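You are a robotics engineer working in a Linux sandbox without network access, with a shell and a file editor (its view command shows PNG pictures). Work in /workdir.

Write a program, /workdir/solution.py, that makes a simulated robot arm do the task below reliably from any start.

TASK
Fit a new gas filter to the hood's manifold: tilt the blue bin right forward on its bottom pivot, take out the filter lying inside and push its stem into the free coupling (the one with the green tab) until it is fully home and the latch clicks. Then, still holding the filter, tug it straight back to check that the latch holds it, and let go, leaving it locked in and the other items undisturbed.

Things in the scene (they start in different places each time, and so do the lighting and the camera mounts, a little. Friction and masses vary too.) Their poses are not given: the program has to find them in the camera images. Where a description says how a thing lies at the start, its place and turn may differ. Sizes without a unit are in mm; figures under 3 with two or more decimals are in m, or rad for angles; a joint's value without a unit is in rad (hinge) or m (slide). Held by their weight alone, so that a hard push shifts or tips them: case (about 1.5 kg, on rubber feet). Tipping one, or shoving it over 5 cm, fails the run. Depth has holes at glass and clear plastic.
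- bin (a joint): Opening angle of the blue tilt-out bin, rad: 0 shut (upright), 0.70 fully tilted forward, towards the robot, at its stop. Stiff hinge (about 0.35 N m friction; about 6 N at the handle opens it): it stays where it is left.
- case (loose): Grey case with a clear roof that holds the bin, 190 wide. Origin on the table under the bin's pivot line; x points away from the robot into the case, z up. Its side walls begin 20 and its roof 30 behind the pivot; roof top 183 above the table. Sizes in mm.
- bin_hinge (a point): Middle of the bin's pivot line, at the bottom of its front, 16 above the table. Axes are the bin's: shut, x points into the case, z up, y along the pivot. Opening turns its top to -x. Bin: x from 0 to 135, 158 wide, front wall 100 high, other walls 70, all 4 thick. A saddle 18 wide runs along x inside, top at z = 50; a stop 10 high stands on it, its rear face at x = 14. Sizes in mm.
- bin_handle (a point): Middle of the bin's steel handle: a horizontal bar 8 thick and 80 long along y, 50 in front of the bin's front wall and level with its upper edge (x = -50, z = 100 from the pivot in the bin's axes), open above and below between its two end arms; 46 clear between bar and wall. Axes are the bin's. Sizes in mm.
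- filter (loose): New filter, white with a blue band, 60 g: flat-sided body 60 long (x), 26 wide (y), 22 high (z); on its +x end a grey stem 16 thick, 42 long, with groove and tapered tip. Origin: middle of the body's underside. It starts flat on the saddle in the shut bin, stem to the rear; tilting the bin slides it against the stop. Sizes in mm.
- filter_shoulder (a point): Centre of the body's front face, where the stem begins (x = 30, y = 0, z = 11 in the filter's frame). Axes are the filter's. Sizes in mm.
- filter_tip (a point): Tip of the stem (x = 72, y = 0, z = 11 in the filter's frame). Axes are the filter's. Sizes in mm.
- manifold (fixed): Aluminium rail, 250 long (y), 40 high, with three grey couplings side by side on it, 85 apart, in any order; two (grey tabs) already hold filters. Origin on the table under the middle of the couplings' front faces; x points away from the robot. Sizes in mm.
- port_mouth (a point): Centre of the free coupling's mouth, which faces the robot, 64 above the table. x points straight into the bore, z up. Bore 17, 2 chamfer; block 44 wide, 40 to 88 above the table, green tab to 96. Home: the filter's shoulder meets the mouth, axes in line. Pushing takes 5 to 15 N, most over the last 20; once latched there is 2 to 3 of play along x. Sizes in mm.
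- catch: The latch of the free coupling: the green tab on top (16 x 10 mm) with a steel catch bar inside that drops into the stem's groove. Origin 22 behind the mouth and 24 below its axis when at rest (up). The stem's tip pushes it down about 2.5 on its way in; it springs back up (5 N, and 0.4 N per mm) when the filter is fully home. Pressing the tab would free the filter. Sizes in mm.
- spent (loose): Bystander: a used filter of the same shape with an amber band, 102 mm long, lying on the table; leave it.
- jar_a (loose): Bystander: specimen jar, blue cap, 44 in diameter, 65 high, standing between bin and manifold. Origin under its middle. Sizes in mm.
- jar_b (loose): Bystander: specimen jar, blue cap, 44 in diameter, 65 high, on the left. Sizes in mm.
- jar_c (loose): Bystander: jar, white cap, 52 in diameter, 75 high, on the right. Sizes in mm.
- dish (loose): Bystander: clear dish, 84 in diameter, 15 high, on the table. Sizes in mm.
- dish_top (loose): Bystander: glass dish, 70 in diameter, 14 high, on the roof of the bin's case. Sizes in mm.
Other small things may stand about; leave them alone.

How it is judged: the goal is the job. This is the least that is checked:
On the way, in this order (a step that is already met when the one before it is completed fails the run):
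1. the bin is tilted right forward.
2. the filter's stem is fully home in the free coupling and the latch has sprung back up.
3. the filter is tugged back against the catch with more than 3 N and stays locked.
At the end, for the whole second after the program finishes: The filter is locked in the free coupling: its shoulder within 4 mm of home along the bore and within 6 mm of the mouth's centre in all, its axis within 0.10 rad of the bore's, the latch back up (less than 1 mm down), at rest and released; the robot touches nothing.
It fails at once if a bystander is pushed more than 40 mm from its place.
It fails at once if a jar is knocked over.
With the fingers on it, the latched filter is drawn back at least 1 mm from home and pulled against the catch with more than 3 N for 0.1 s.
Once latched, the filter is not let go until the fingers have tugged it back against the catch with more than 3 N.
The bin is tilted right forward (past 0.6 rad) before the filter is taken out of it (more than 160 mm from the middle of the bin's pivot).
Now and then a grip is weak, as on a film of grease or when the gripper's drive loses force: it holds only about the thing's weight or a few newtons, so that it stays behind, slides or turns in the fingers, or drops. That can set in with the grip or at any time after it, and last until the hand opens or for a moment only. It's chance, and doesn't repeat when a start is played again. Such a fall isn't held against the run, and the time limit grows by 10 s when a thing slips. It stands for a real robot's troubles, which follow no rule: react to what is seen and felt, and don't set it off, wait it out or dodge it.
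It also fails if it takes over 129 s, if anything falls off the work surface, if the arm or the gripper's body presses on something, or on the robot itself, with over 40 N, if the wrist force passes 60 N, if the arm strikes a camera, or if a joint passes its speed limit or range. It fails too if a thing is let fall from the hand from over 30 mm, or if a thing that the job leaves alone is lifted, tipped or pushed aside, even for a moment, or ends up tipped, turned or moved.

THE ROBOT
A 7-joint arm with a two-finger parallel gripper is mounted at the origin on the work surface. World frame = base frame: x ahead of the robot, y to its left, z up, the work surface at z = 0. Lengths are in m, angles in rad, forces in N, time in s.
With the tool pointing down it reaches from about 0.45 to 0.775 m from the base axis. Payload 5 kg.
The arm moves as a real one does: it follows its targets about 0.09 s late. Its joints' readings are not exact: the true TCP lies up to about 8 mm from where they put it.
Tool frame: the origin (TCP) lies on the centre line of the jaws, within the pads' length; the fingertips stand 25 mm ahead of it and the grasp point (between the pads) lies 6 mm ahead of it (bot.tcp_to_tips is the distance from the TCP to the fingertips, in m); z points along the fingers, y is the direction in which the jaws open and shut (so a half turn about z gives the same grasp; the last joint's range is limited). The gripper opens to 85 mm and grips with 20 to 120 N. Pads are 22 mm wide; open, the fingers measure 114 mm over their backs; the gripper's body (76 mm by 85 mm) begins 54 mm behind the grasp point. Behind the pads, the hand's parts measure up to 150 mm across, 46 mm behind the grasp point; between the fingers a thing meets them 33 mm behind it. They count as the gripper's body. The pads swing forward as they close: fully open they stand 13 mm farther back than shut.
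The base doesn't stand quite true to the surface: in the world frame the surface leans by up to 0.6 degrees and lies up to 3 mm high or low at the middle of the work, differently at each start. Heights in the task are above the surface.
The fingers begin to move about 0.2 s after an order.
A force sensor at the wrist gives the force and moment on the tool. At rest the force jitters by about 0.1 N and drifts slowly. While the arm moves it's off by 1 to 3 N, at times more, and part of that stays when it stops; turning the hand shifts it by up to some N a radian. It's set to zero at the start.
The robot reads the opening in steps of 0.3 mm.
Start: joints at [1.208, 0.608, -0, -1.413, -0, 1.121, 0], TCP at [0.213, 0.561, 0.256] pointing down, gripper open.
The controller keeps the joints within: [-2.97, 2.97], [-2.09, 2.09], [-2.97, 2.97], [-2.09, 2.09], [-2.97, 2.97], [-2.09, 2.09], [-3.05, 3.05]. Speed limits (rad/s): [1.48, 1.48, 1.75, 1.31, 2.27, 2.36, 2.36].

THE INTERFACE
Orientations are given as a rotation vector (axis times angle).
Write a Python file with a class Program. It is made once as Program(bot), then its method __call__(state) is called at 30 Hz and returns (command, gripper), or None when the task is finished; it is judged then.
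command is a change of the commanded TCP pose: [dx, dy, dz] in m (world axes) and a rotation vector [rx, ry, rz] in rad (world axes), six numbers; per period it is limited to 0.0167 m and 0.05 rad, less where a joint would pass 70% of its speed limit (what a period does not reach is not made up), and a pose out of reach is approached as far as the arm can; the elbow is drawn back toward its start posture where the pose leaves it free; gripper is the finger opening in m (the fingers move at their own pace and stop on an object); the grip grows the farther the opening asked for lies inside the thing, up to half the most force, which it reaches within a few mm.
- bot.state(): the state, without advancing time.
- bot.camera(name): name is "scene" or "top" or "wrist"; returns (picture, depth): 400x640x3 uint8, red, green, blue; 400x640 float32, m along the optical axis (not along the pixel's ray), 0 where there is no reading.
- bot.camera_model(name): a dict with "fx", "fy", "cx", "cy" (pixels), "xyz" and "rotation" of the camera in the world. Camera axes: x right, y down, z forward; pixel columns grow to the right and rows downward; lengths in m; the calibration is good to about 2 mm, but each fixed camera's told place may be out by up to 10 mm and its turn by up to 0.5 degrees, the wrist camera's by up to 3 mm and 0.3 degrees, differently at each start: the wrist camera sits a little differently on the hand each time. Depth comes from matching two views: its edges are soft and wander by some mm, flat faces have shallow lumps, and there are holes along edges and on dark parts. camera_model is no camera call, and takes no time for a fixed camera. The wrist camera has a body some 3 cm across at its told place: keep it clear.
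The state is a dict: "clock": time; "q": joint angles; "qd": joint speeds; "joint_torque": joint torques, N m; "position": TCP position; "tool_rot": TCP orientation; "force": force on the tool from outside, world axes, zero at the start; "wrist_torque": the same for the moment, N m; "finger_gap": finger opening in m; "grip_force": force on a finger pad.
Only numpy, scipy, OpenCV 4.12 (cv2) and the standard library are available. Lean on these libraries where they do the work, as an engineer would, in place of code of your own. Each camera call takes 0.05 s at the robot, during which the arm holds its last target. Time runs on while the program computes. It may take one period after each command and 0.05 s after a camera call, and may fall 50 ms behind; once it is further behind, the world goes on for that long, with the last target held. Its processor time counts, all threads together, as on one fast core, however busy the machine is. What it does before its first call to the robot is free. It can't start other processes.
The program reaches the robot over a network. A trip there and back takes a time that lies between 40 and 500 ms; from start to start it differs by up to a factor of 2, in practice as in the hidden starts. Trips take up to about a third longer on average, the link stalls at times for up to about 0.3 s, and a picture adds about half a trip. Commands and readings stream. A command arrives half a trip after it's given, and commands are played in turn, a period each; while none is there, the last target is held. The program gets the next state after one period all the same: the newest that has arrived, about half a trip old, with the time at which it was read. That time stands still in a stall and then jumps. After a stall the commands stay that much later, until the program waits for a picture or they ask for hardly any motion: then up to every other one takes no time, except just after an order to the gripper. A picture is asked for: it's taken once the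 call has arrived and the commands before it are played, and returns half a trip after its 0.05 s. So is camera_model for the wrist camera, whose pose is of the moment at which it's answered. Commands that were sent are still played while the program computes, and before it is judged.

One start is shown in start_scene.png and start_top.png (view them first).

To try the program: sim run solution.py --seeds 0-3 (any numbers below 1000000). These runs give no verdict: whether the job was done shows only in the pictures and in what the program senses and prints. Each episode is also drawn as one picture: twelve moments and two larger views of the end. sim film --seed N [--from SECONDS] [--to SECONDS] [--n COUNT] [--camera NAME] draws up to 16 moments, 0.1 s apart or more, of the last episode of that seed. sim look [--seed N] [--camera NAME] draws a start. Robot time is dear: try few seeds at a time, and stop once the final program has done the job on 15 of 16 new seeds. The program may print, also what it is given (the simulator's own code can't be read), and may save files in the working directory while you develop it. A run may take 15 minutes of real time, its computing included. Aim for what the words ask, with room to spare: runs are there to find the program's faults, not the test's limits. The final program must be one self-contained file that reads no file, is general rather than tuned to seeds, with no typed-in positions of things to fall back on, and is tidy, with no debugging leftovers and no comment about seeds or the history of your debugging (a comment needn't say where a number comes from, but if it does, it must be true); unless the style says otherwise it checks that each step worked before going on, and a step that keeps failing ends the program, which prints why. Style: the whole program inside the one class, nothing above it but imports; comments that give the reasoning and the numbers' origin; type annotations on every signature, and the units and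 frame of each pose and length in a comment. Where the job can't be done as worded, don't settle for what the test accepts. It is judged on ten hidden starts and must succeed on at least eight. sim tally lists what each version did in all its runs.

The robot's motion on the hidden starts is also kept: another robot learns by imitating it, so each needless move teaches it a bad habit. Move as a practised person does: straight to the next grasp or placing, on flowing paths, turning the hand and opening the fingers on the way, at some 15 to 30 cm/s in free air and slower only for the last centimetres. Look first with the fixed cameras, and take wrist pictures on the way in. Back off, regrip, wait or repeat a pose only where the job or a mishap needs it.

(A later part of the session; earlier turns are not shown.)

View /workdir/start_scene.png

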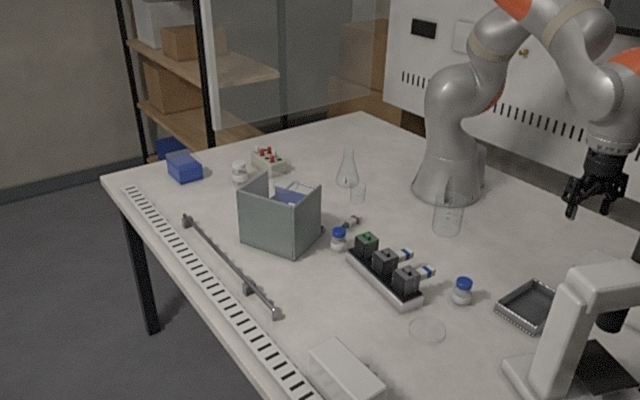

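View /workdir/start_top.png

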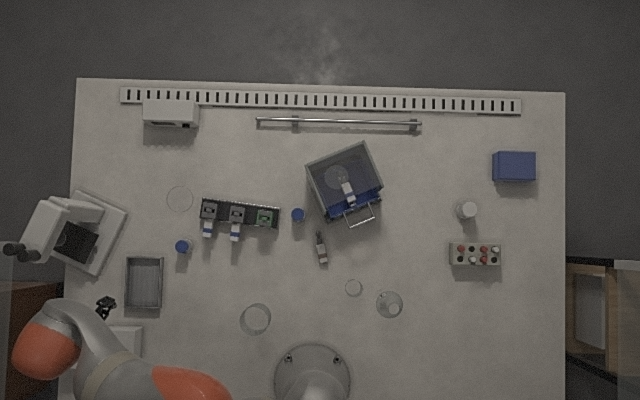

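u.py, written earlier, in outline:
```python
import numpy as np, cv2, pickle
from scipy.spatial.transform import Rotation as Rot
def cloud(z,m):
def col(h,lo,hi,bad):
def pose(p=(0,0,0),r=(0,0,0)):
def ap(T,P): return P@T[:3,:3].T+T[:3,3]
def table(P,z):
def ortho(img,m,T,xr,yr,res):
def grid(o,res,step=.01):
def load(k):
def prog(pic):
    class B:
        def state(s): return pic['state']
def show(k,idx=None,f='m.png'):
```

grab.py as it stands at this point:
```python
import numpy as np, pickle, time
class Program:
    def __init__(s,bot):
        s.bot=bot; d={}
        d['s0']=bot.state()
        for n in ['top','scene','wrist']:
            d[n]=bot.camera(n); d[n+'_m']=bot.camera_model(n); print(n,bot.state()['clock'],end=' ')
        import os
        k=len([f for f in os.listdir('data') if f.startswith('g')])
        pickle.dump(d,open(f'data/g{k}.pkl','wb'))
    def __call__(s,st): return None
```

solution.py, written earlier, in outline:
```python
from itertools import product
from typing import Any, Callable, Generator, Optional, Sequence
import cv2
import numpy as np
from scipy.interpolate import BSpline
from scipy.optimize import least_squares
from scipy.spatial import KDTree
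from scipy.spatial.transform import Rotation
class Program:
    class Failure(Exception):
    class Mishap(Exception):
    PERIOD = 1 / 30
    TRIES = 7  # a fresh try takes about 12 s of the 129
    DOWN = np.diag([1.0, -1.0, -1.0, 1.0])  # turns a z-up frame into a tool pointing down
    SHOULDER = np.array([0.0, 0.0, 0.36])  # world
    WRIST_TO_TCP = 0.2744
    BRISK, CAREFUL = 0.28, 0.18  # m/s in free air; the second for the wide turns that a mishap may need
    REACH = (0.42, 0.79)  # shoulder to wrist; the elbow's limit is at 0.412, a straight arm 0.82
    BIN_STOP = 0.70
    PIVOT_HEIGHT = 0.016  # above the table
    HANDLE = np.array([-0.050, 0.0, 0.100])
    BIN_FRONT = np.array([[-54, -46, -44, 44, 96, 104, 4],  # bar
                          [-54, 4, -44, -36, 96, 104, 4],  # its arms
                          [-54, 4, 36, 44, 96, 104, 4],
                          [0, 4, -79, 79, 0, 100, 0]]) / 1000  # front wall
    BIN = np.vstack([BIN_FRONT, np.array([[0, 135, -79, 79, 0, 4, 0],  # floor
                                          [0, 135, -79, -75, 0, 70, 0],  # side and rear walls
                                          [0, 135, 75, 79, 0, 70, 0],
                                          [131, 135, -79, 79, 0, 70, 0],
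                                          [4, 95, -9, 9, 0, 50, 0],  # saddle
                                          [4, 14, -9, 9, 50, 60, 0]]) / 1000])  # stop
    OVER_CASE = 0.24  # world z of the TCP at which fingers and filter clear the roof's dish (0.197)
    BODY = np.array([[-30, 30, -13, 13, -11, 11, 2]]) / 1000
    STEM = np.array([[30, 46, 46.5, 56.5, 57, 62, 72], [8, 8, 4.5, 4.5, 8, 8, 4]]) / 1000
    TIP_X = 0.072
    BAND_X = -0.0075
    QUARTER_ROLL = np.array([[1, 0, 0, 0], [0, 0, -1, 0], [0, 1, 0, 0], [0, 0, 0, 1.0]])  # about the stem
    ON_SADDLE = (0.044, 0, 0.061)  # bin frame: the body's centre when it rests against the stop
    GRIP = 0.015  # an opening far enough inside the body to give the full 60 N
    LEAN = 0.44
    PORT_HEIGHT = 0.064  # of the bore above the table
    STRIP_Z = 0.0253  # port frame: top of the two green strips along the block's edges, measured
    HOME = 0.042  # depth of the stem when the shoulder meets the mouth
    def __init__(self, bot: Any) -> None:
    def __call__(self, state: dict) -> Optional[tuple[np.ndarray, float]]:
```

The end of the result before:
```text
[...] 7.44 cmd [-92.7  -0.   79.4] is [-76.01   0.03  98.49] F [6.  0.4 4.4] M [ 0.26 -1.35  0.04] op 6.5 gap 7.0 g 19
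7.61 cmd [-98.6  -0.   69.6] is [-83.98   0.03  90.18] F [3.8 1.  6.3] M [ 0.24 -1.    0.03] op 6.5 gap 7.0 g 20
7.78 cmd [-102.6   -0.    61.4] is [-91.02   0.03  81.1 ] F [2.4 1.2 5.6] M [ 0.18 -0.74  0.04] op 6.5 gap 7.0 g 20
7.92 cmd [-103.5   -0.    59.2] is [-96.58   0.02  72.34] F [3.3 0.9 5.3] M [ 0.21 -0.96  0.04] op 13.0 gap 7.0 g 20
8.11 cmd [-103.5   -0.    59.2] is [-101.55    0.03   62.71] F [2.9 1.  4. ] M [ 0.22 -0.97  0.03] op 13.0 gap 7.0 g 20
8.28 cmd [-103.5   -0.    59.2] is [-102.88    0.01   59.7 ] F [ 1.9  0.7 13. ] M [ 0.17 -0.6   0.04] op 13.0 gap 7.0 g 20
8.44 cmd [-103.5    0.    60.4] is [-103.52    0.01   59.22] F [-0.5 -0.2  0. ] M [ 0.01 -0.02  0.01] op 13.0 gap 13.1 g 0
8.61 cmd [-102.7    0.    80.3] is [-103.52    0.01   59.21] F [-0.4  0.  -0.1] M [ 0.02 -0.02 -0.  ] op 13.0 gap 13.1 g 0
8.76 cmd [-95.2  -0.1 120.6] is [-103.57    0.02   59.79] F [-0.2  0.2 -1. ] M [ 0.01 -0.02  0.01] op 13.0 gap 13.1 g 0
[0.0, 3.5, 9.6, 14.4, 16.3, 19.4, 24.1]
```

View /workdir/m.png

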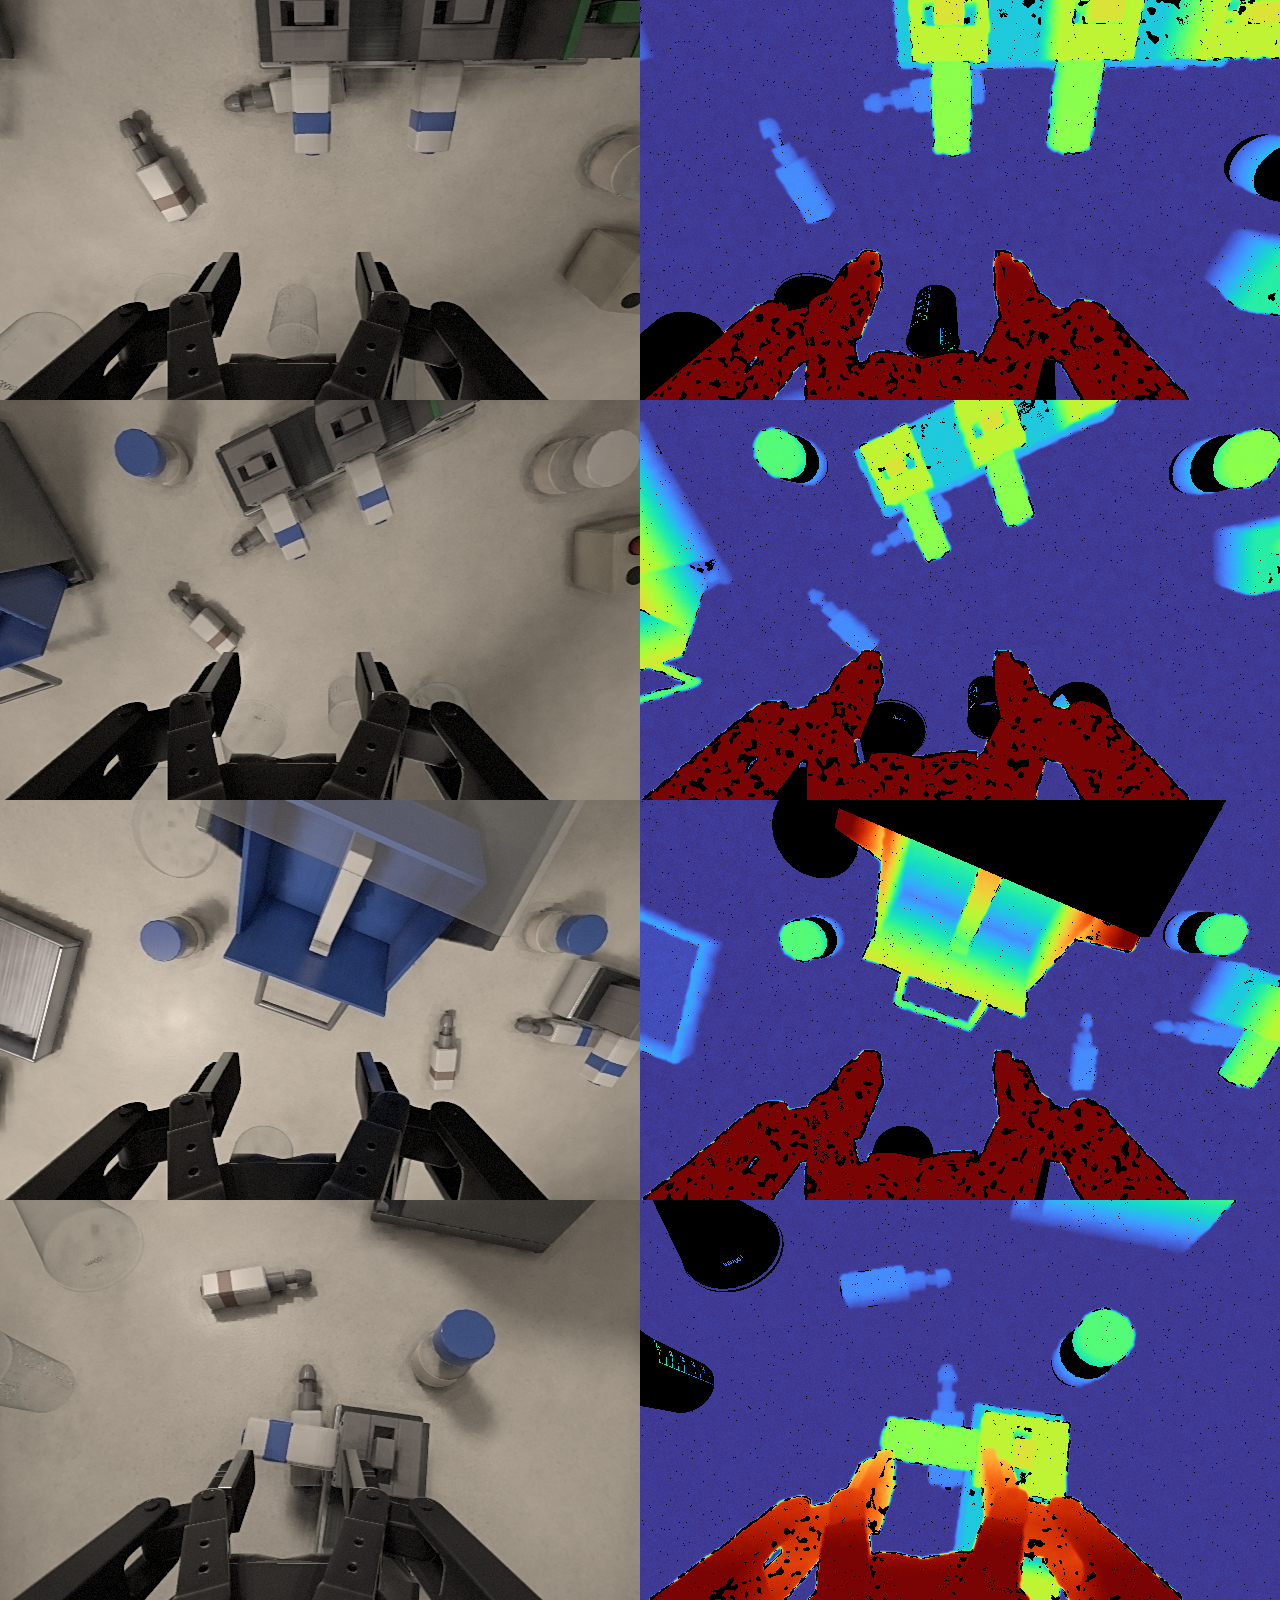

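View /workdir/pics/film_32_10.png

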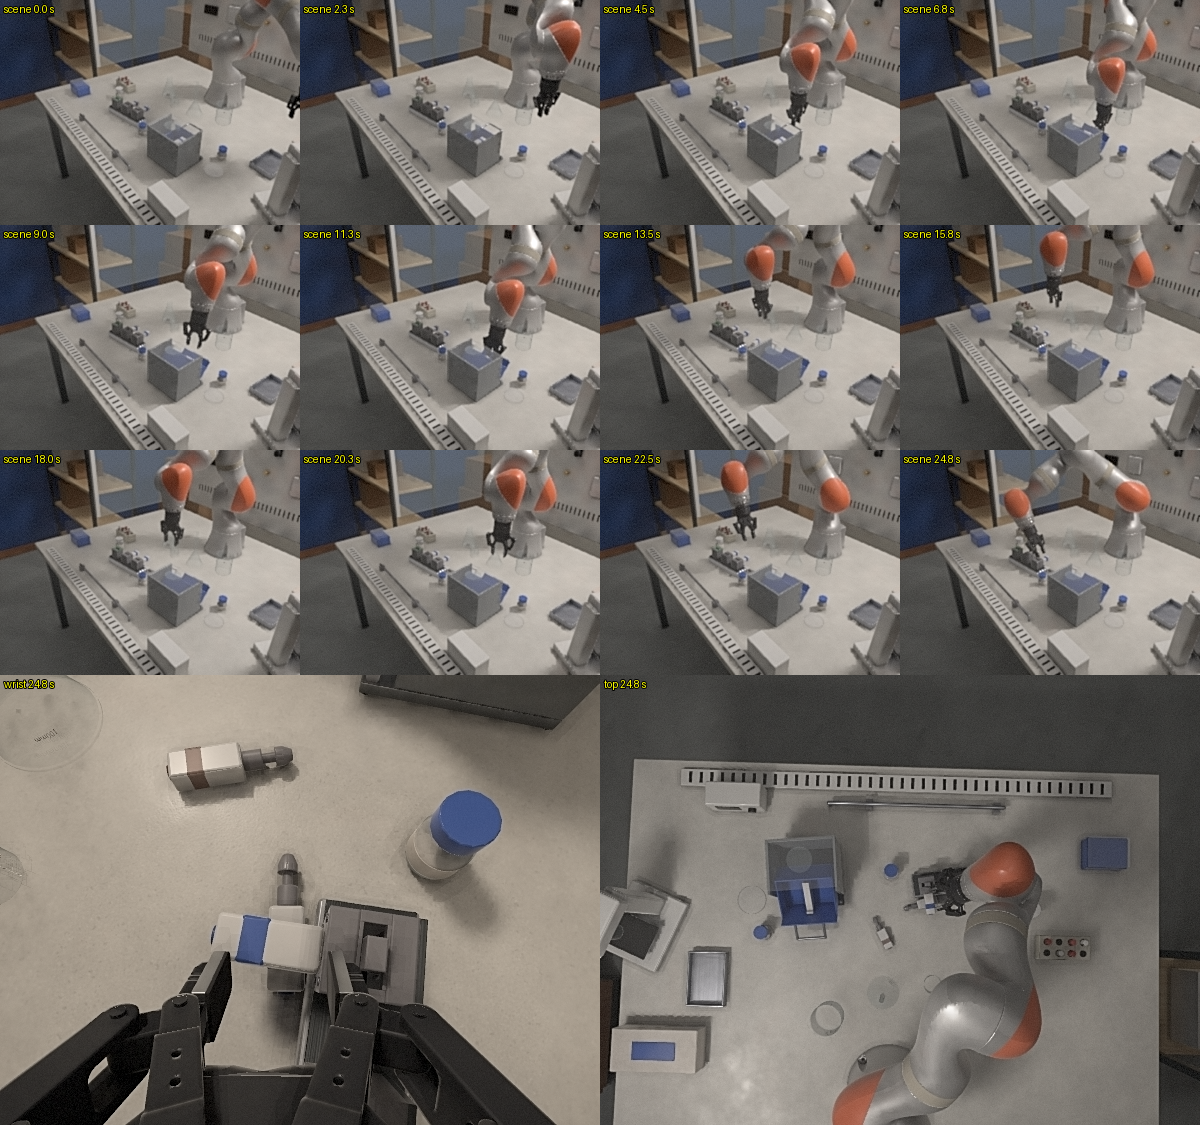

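```bash
cd /workdir; python3 -c "
from u import *
print('C'); trace(18,16.9,18.6,'port',3)
print('D'); trace(17,8.3,10,'hinge',2)
L,P=load(16); p=prog(P[5]); T=p.find_loose_filter(); print(inv(p.port)@T); g,o=p.plan_grasp(T); print(inv(p.port)@g,p.taken_y)
Q=p.local(p.port,p.points[p.solid&p.beyond_hand&(p.heights>.05)]); Q=Q[np.linalg.norm(Q[:,:2]-p.local(p.port,T[:3,3])[:2],axis=1)<.06]; print(len(Q),Q.min(0),Q.max(0))
show(17,[2,3])
"
```

View /workdir/m.png

```text
C
17.10 cmd [-1.6  9.1 55. ] is [-1.52  9.14 55.11] F [ 1.4  1.4 -0.7] M [-0.02 -0.23 -0.04] op 15.0 gap 24.5 g 58
17.21 cmd [-2.1  8.5 53.2] is [-1.52  9.14 55.1 ] F [ 1.4  1.5 -0.5] M [-0.02 -0.23 -0.04] op 15.0 gap 24.5 g 58
17.30 cmd [-3.7  6.6 47.8] is [-1.53  9.15 55.11] F [ 1.3  1.5 -0.6] M [-0.01 -0.22 -0.05] op 15.0 gap 24.5 g 58
17.39 cmd [-6.2  3.9 39. ] is [-1.54  9.15 55.11] F [ 1.4  1.5 -0.5] M [-0.02 -0.24 -0.04] op 15.0 gap 24.5 g 58
17.48 cmd [-8.5  1.6 29.4] is [-1.57  9.15 55.05] F [ 1.4  1.6 -0.3] M [-0.01 -0.23 -0.04] op 15.0 gap 24.5 g 58
17.59 cmd [-10.    0.2  19.9] is [-1.94  8.85 54.07] F [ 1.1  1.4 -0. ] M [ 0.   -0.22 -0.03] op 15.0 gap 24.5 g 58
17.70 cmd [-10.3   0.   10.6] is [-3.16  7.53 50.17] F [1.4 1.7 0. ] M [ 0.01 -0.24 -0.04] op 15.0 gap 24.5 g 58
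17.78 cmd [-8.3  0.   3.3] is [-4.87  5.61 44.18] F [ 1.6  0.7 -0.4] M [-0.01 -0.3  -0.04] op 15.0 gap 24.5 g 58
17.89 cmd [-4.2  0.   0.3] is [-7.31  2.83 34.29] F [1.4 0.5 0.1] M [-0.03 -0.34 -0.03] op 15.0 gap 24.5 g 58
17.99 cmd [-2.2  0.   0. ] is [-9.18  0.93 24.74] F [ 1.3  0.9 -0.6] M [-0.03 -0.4  -0.03] op 15.0 gap 24.5 g 58
18.06 cmd [-2. -0. -0.] is [-9.95  0.27 18.49] F [ 4.5 -1.1 20.1] M [-0.23  0.96  0.1 ] op 15.0 gap 24.5 g 61
18.19 cmd [-2. -0. -0.] is [-8.73  0.5   8.51] F [10.8 -2.5 49.7] M [-0.24  3.    0.3 ] op 15.0 gap 24.5 g 69
18.30 cmd [-2. -0. -0.] is [-5.69  0.38  3.11] F [ 6.3 -0.4 36.2] M [-0.14  2.9   0.25] op 15.0 gap 24.5 g 69
18.40 cmd [-1.4 -0.  -0. ] is [-4.28  0.22  1.79] F [ 2.4 -4.6 43.4] M [-0.68  4.08  0.61] op 15.0 gap 24.5 g 70
18.48 cmd [-0.5  0.  -0. ] is [-2.9   0.35  1.4 ] F [ 6.7 -1.9 29.4] M [-0.19  2.    0.24] op 15.0 gap 24.5 g 69
18.60 cmd [ 0.4 -0.  -0. ] is [-1.81  0.25  1.09] F [ 5.8 -2.  28.6] M [-0.26  2.03  0.26] op 15.0 gap 24.5 g 68
D
8.34 cmd [-103.5   -0.    59.2] is [-103.33    0.02   59.36] F [-1.  -0.3 -0.3] M [0.04 0.   0.02] op 13.0 gap 12.4 g 0
8.41 cmd [-103.5    0.    59.6] is [-103.51    0.02   59.23] F [-0.5 -0.2  0. ] M [ 0.02 -0.02  0.01] op 13.0 gap 13.1 g 0
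8.47 cmd [-103.5    0.    62. ] is [-103.53   -0.02   59.21] F [-0.6 -0.1 -0.1] M [ 0.02 -0.02  0.01] op 13.0 gap 13.1 g 0
8.54 cmd [-103.4    0.    68.6] is [-103.53   -0.     59.21] F [-0.3  0.  -0. ] M [ 0.   -0.01  0.  ] op 13.0 gap 13.1 g 0
8.61 cmd [-102.7    0.    80.3] is [-103.52    0.01   59.21] F [-0.4  0.  -0.1] M [ 0.02 -0.02 -0.  ] op 13.0 gap 13.1 g 0
8.67 cmd [-100.9   -0.    96.1] is [-103.53    0.02   59.21] F [-0.5 -0.1 -0.1] M [ 0.   -0.03  0.01] op 13.0 gap 13.1 g 0
8.72 cmd [-97.3  -0.1 113.4] is [-103.56    0.02   59.33] F [-0.4  0.1 -0.6] M [ 0.01 -0.03  0.  ] op 13.0 gap 13.1 g 0
8.79 cmd [-93.1  -0.1 126.6] is [-103.6     0.04   60.68] F [-0.3  0.2 -1.3] M [ 0.02 -0.02 -0.01] op 13.0 gap 13.1 g 0
8.87 cmd [-88.8  -0.2 135.9] is [-103.6     0.09   65.67] F [-0.6  0.2 -2.2] M [ 0.01 -0.02  0.  ] op 13.0 gap 13.1 g 0
8.94 cmd [-84.6  -0.2 141.7] is [-103.11    0.06   76.28] F [-0.8 -1.3 -1.6] M [0.02 0.01 0.01] op 13.0 gap 13.1 g 0
9.00 cmd [-80.3  -0.3 145.8] is [-101.87    0.02   88.33] F [-0.5 -0.1 -1.6] M [0.02 0.01 0.01] op 13.0 gap 13.1 g 0
9.07 cmd [-76.   -0.3 148.9] is [-98.52  -0.09 106.47] F [0.4 1.2 1.3] M [0.02 0.03 0.01] op 13.0 gap 13.1 g 0
9.12 cmd [-71.8  -0.3 151.3] is [-95.47  -0.17 117.62] F [ 0.6 -0.7  0.9] M [-0.02 -0.03 -0.01] op 13.0 gap 13.1 g 0
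9.21 cmd [-67.5  -0.3 153.3] is [-90.2   -0.25 131.73] F [-0.9 -0.6  2. ] M [-0.02 -0.02  0.03] op 13.0 gap 13.1 g 0
9.25 cmd [-63.3  -0.3 154.9] is [-87.57  -0.27 136.66] F [-0.3 -0.2  1. ] M [-0.04  0.01  0.  ] op 13.0 gap 13.1 g 0
9.32 cmd [-59.   -0.3 156.3] is [-82.87  -0.28 142.89] F [-0.8 -0.1  0.7] M [-0.05 -0.02  0.01] op 46.0 gap 13.1 g 0
9.41 cmd [-54.8  -0.3 157.4] is [-77.63  -0.3  147.51] F [-1.5  0.   0.6] M [-0.08 -0.01  0.02] op 46.0 gap 13.1 g 0
9.47 cmd [-50.5  -0.3 158.4] is [-73.38  -0.32 150.25] F [-0.7  0.7  0.3] M [-0.09  0.01  0.01] op 46.0 gap 13.1 g 0
9.53 cmd [-46.2  -0.3 159.1] is [-69.69  -0.32 152.19] F [-0.7 -0.4 -0. ] M [-0.08  0.04  0.02] op 46.0 gap 13.1 g 0
9.61 cmd [-42.   -0.3 159.8] is [-64.91  -0.33 154.23] F [0.  0.6 0.4] M [-0.12  0.05  0.01] op 46.0 gap 13.1 g 0
9.66 cmd [-37.7  -0.2 160.3] is [-61.72  -0.33 155.36] F [-0.1  0.9  0.3] M [-0.12  0.07  0.01] op 46.0 gap 13.1 g 0
9.72 cmd [-33.5  -0.2 160.6] is [-57.47  -0.33 156.65] F [ 0.4 -0.3 -0. ] M [-0.12  0.09  0.01] op 46.0 gap 13.1 g 0
9.79 cmd [-29.2  -0.1 160.9] is [-53.21  -0.32 157.71] F [ 0.2  1.5 -0. ] M [-0.12  0.11  0.  ] op 46.0 gap 17.8 g 0
9.86 cmd [-25.   -0.1 161.1] is [-48.96  -0.32 158.59] F [-0.8 -0.   0.9] M [-0.09  0.12  0.02] op 46.0 gap 27.5 g 0
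9.93 cmd [-21.3  -0.  161.2] is [-44.7   -0.3  159.31] F [-0.8  0.2  0. ] M [-0.12  0.15  0.  ] op 46.0 gap 37.5 g 0
10.00 cmd [-18.6   0.  161.3] is [-39.91  -0.27 159.95] F [-0.5  0.4  1.2] M [-0.12  0.17  0.01] op 46.0 gap 45.9 g 0
[[-0.1249 -0.9921 -0.0143 -0.0164]
 [ 0.9922 -0.125   0.0039  0.1752]
 [-0.0056 -0.0138  0.9999 -0.0531]
 [ 0.      0.      0.      1.    ]]
[[-0.1134  0.9921 -0.0542 -0.0128]
 [ 0.8427  0.125   0.5237  0.1448]
 [ 0.5264  0.0138 -0.8502 -0.0337]
 [ 0.      0.      0.      1.    ]] [0.085 0.17 ]
3130 [-0.0539  0.1566 -0.0139] [0.0414 0.1959 0.0255]
```

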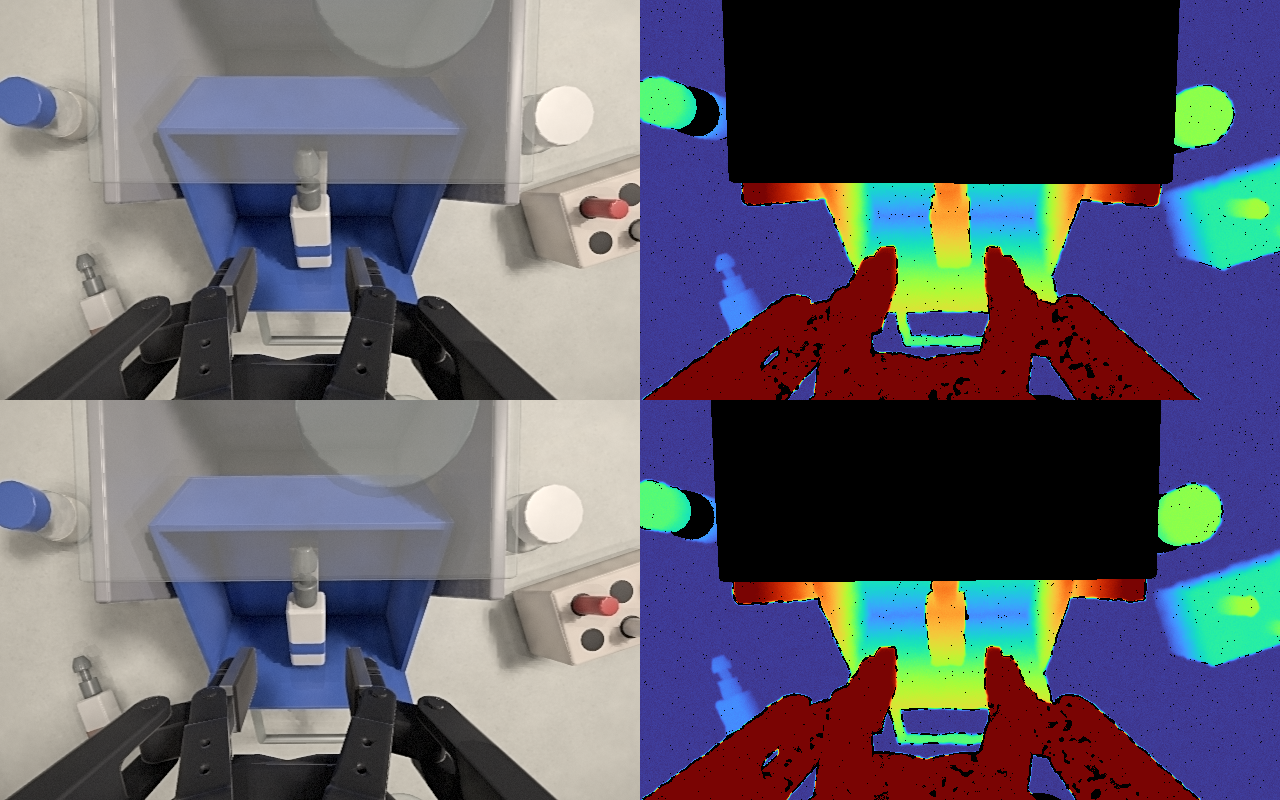

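```bash
cd /workdir; python3 -c "
from u import *
L,P=load(17)
for i in (2,3):
    p=prog(P[i]); p.find_tilt(); T=p.find_loose_filter(); print(p.tilt,T[:3,3],np.arcsin(T[:3,0]@p.table[:3,2]),p.table[:3,2],p.hinge[:3,3])
show(18,[3])
"; sim film --seed 13 --from 17 --to 19.4 --n 6 --camera wrist;  sim film --seed 13 --from 17 --to 19.4 --n 6 --camera scene
```

View /workdir/m.png

View /workdir/pics/film_34_13.png

```text
0.646173003964141 [ 0.4931 -0.2111  0.092 ] 0.6962920034533993 [-0.0021  0.0016  1.    ] [ 0.4966 -0.2137  0.0175]
0.6926511231901836 [ 0.4935 -0.2125  0.0913] 0.6868537640556993 [-0.0018  0.0009  1.    ] [ 0.499  -0.2142  0.0169]
picture: /workdir/pics/part_2_13.png
picture: /workdir/pics/part_3_13.png
```

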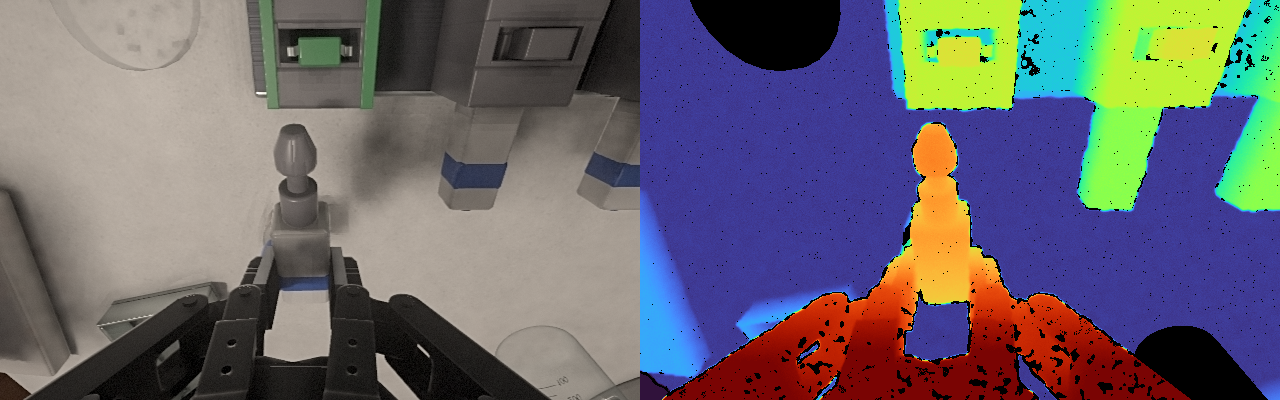

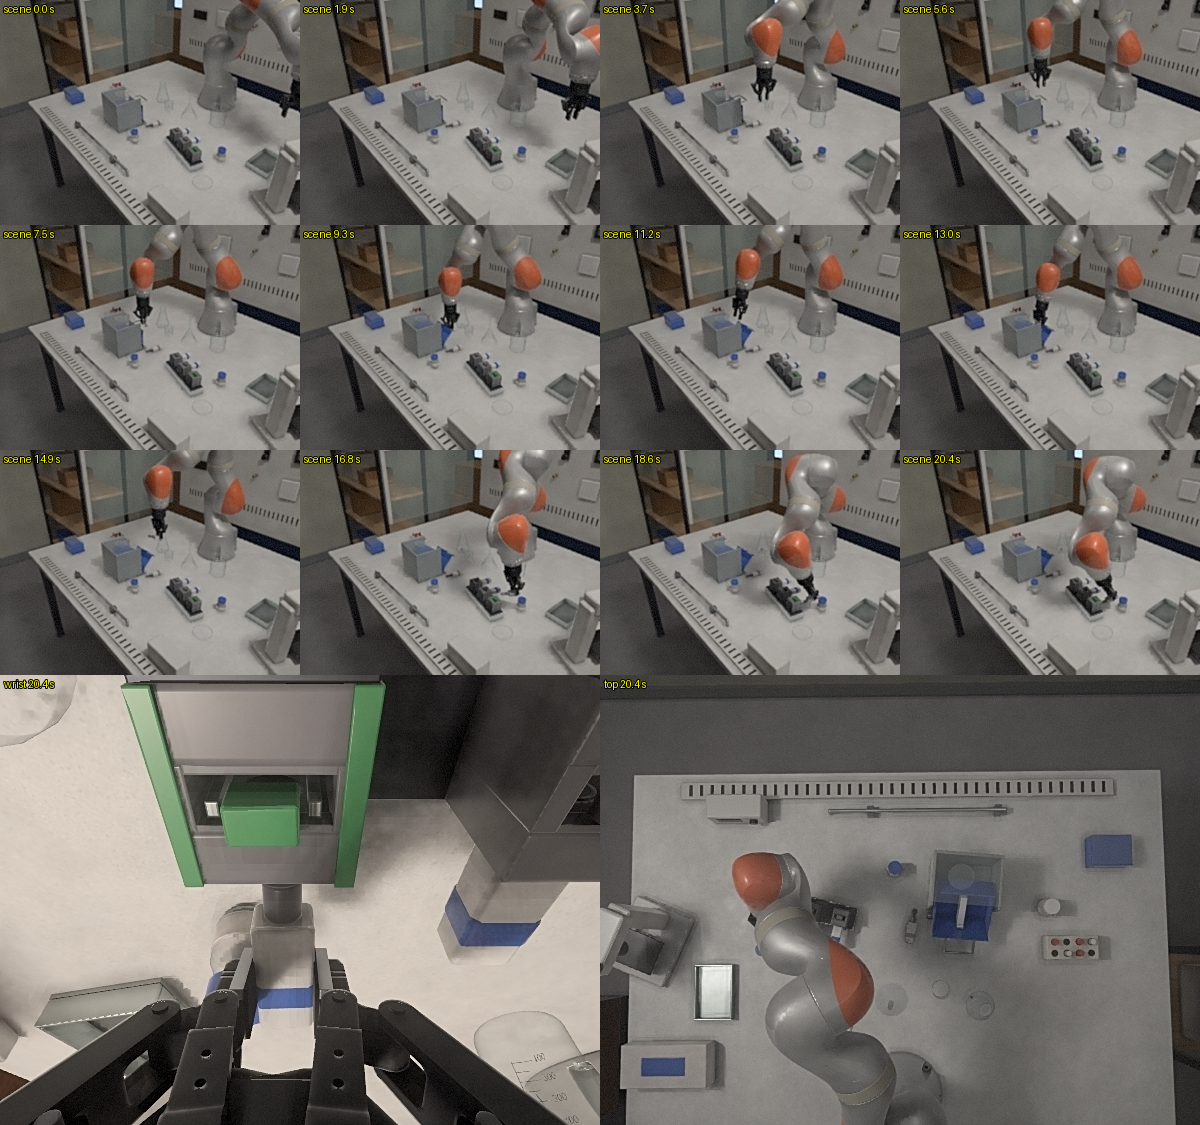

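```bash
cd /workdir; cat > t10.py <<'E'
from u import *
import glob
for k in range(2,19):
    L,P=load(k); p=prog(P[0]); p.port=P[1]['port']
    Q=p.local(p.port,p.points[(p.heights>.045)&(p.heights<.15)&p.solid]); Q=Q[(Q[:,0]<-.01)&(Q[:,0]>-.2)&(abs(Q[:,1])<.06)]
    if len(Q)>5: print(k,len(Q),np.percentile(Q,[2,50,98],axis=0).T.round(3).tolist())
E
python3 t10.py; for s in $(seq 13 72); do f=$(sim look --seed $s --camera top | sed 's/picture: //'); mv $f data/top_$s.png; done; python3 -c "
import cv2,numpy as np
ims=[cv2.putText(cv2.imread(f'data/top_{s}.png')[150:290,140:520].copy(),str(s),(2,135),0,.5,(0,0,255)) for s in range(13,73)]
cv2.imwrite('m.png',np.vstack([np.hstack(ims[i:i+5]) for i in range(0,60,5)]))"
```

View /workdir/m.png

```text
18 120 [[-0.131, -0.114, -0.096], [0.005, 0.024, 0.044], [-0.018, -0.001, 0.008]]
```

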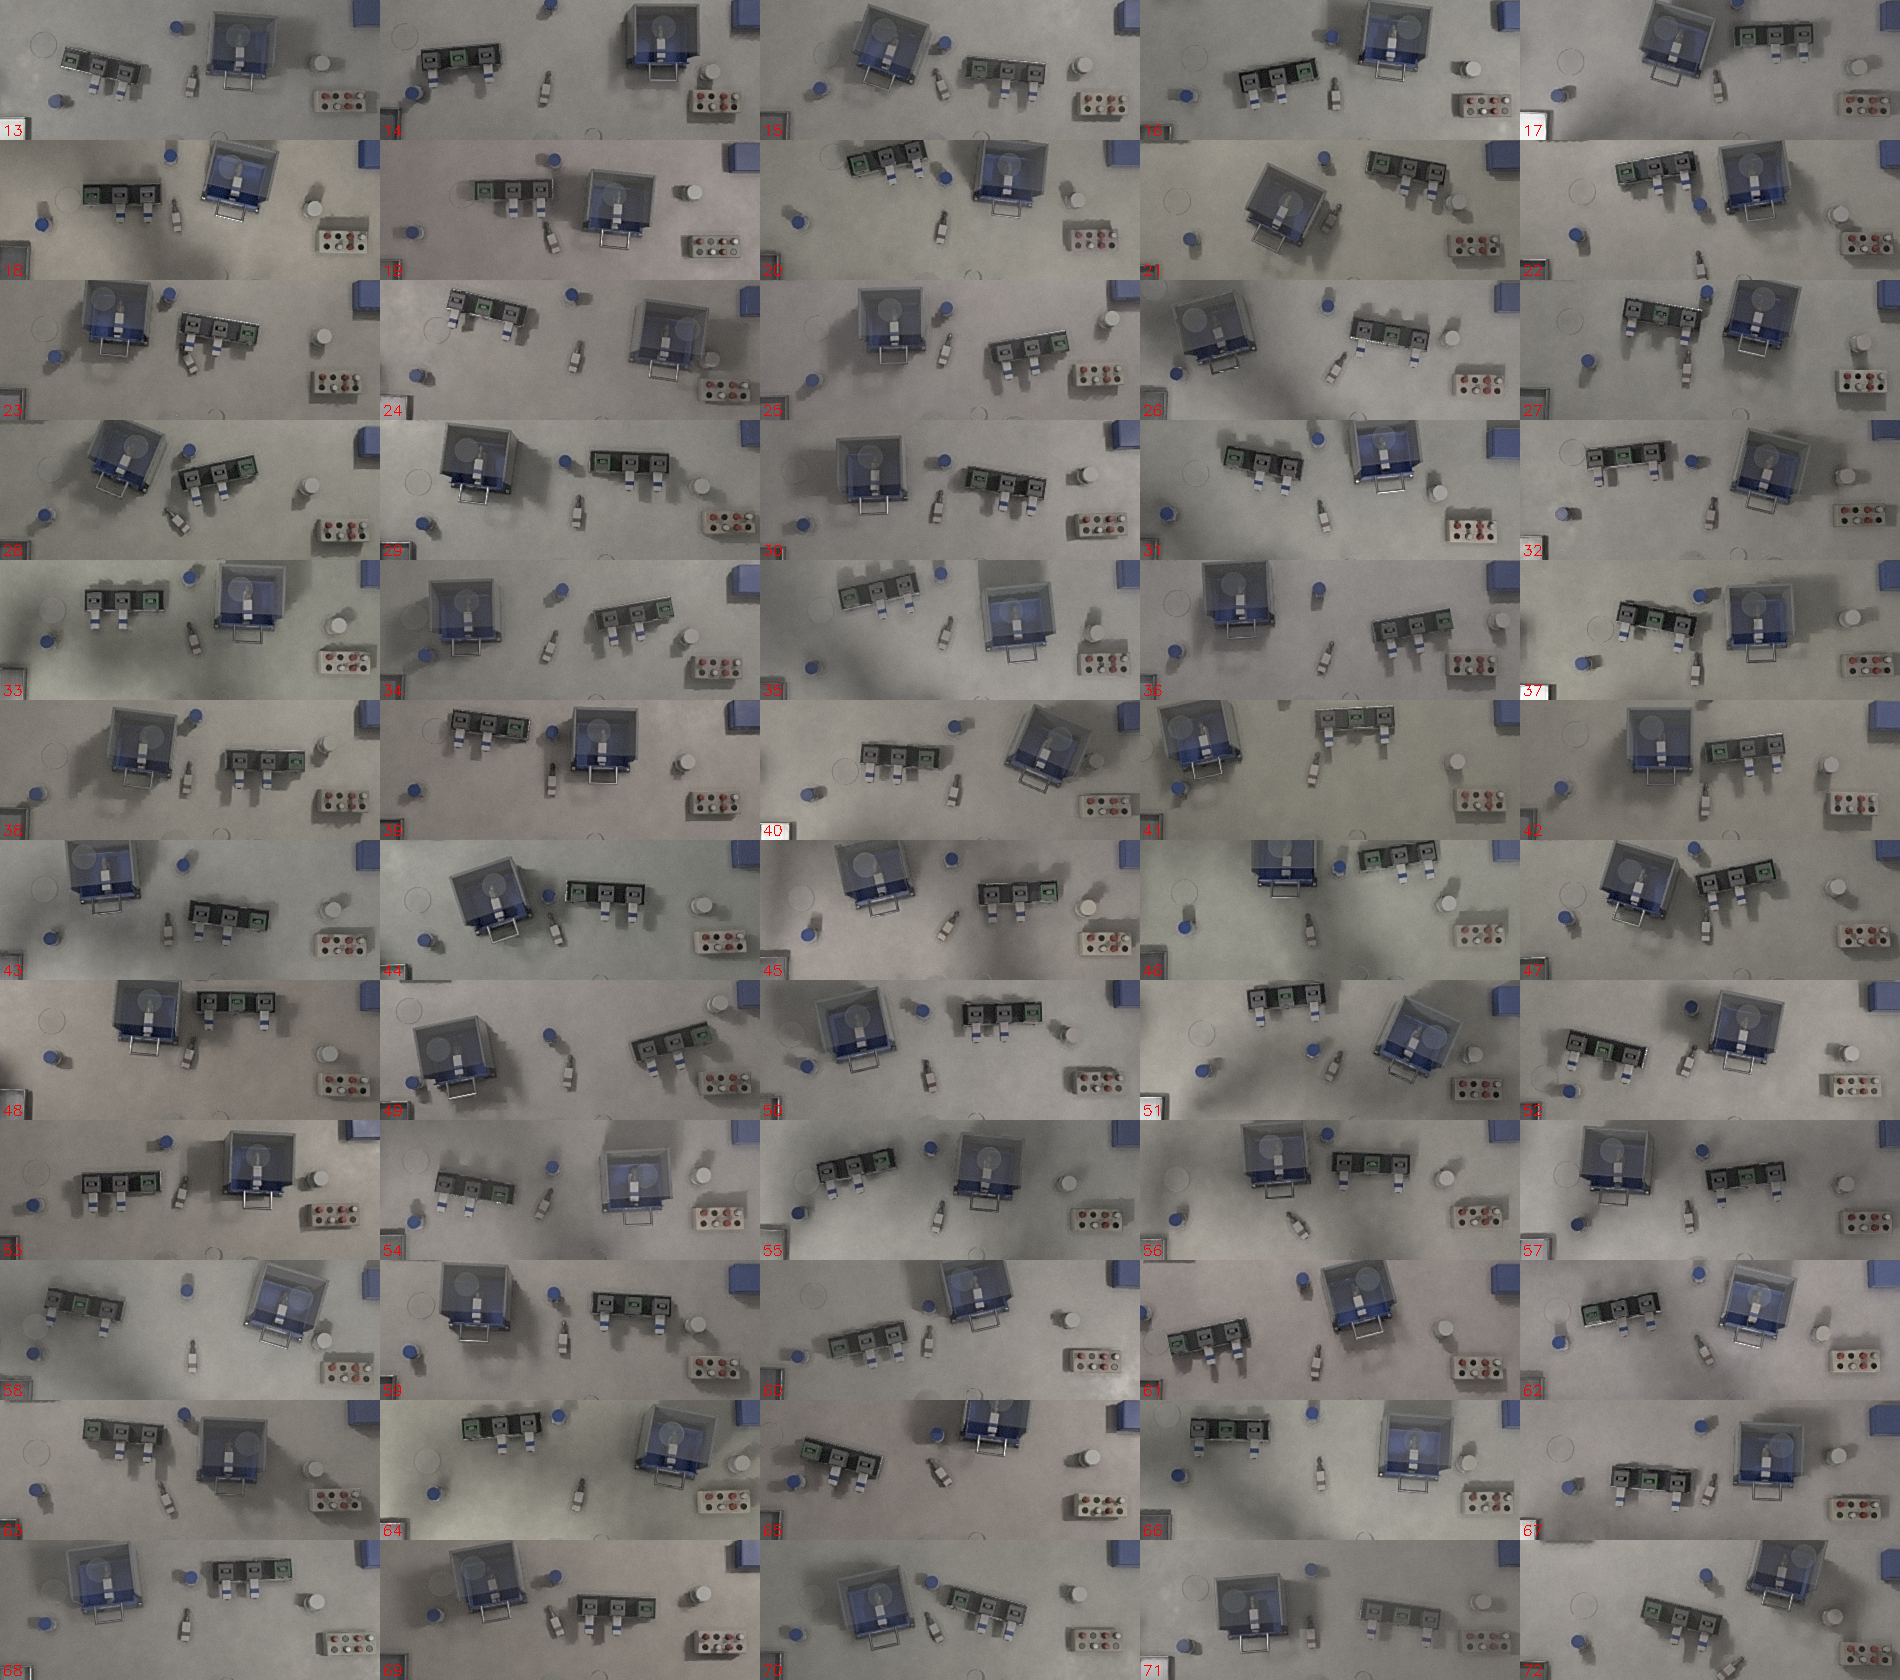

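```bash
cd /workdir; for s in 65 36 49 61; do sim run grab.py --seeds $s >/dev/null; done; cat > t11.py <<'E'
from u import *
import solution
o=[]
def one(p):
    T=p.port@pose((0,0,.0)); m=p.lens
    h=cv2.medianBlur(np.nan_to_num(p.heights,nan=.04).astype('f4'),3)
    o.append(np.vstack([grid(ortho(p.im[...,::-1].copy(),m,T,(-.2,.06),(-.09,.09),.0005),.0005,.02),grid(col(ortho(h,m,T,(-.2,.06),(-.09,.09),.0005),0,.11,np.zeros((520,360),bool)),.0005,.02)]))
for k in range(12,16):
    d=pickle.load(open(f'data/g{k}.pkl','rb'))
    class B:
        tcp_to_tips=.025
        def state(s): return d['s0']
        def camera(s,n): return d[n]
        def camera_model(s,n): return d[n+'_m']
    p=solution.Program(B()); p.survey(); p.im=d['top'][0]; one(p); print(p.port[:3,3])
L,P=load(18); p=prog(P[0]); p.port=P[1]['port']; p.im=P[0]['im']; one(p)
cv2.imwrite('m.png',np.hstack(o))
L,P=load(13); p=prog(P[4]); H=p.heights[30:150,450:640]; print(np.nanpercentile(H[p.solid[30:150,450:640]],[50,80,90,99,99.9]))
L,P=load(0); import pickle
log,pics=pickle.load(open('data/ex1.pkl','rb')); im,z,m,*_=pics[4]; H=cloud(z,m)[210:290,460:615,2][z[210:290,460:615]>0]; print(np.percentile(H,[10,50,80,90,99,99.9]))
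E
python3 t11.py
```

View /workdir/m.png

```text
[0.5524 0.3952 0.0726]
[ 0.5267 -0.4076  0.073 ]
[ 0.5379 -0.4294  0.0591]
[0.4721 0.4099 0.0595]
[0.0538 0.0562 0.0673 0.0806 0.0816]
[-0.0066  0.0486  0.0516  0.0635  0.0752  0.0764]
```

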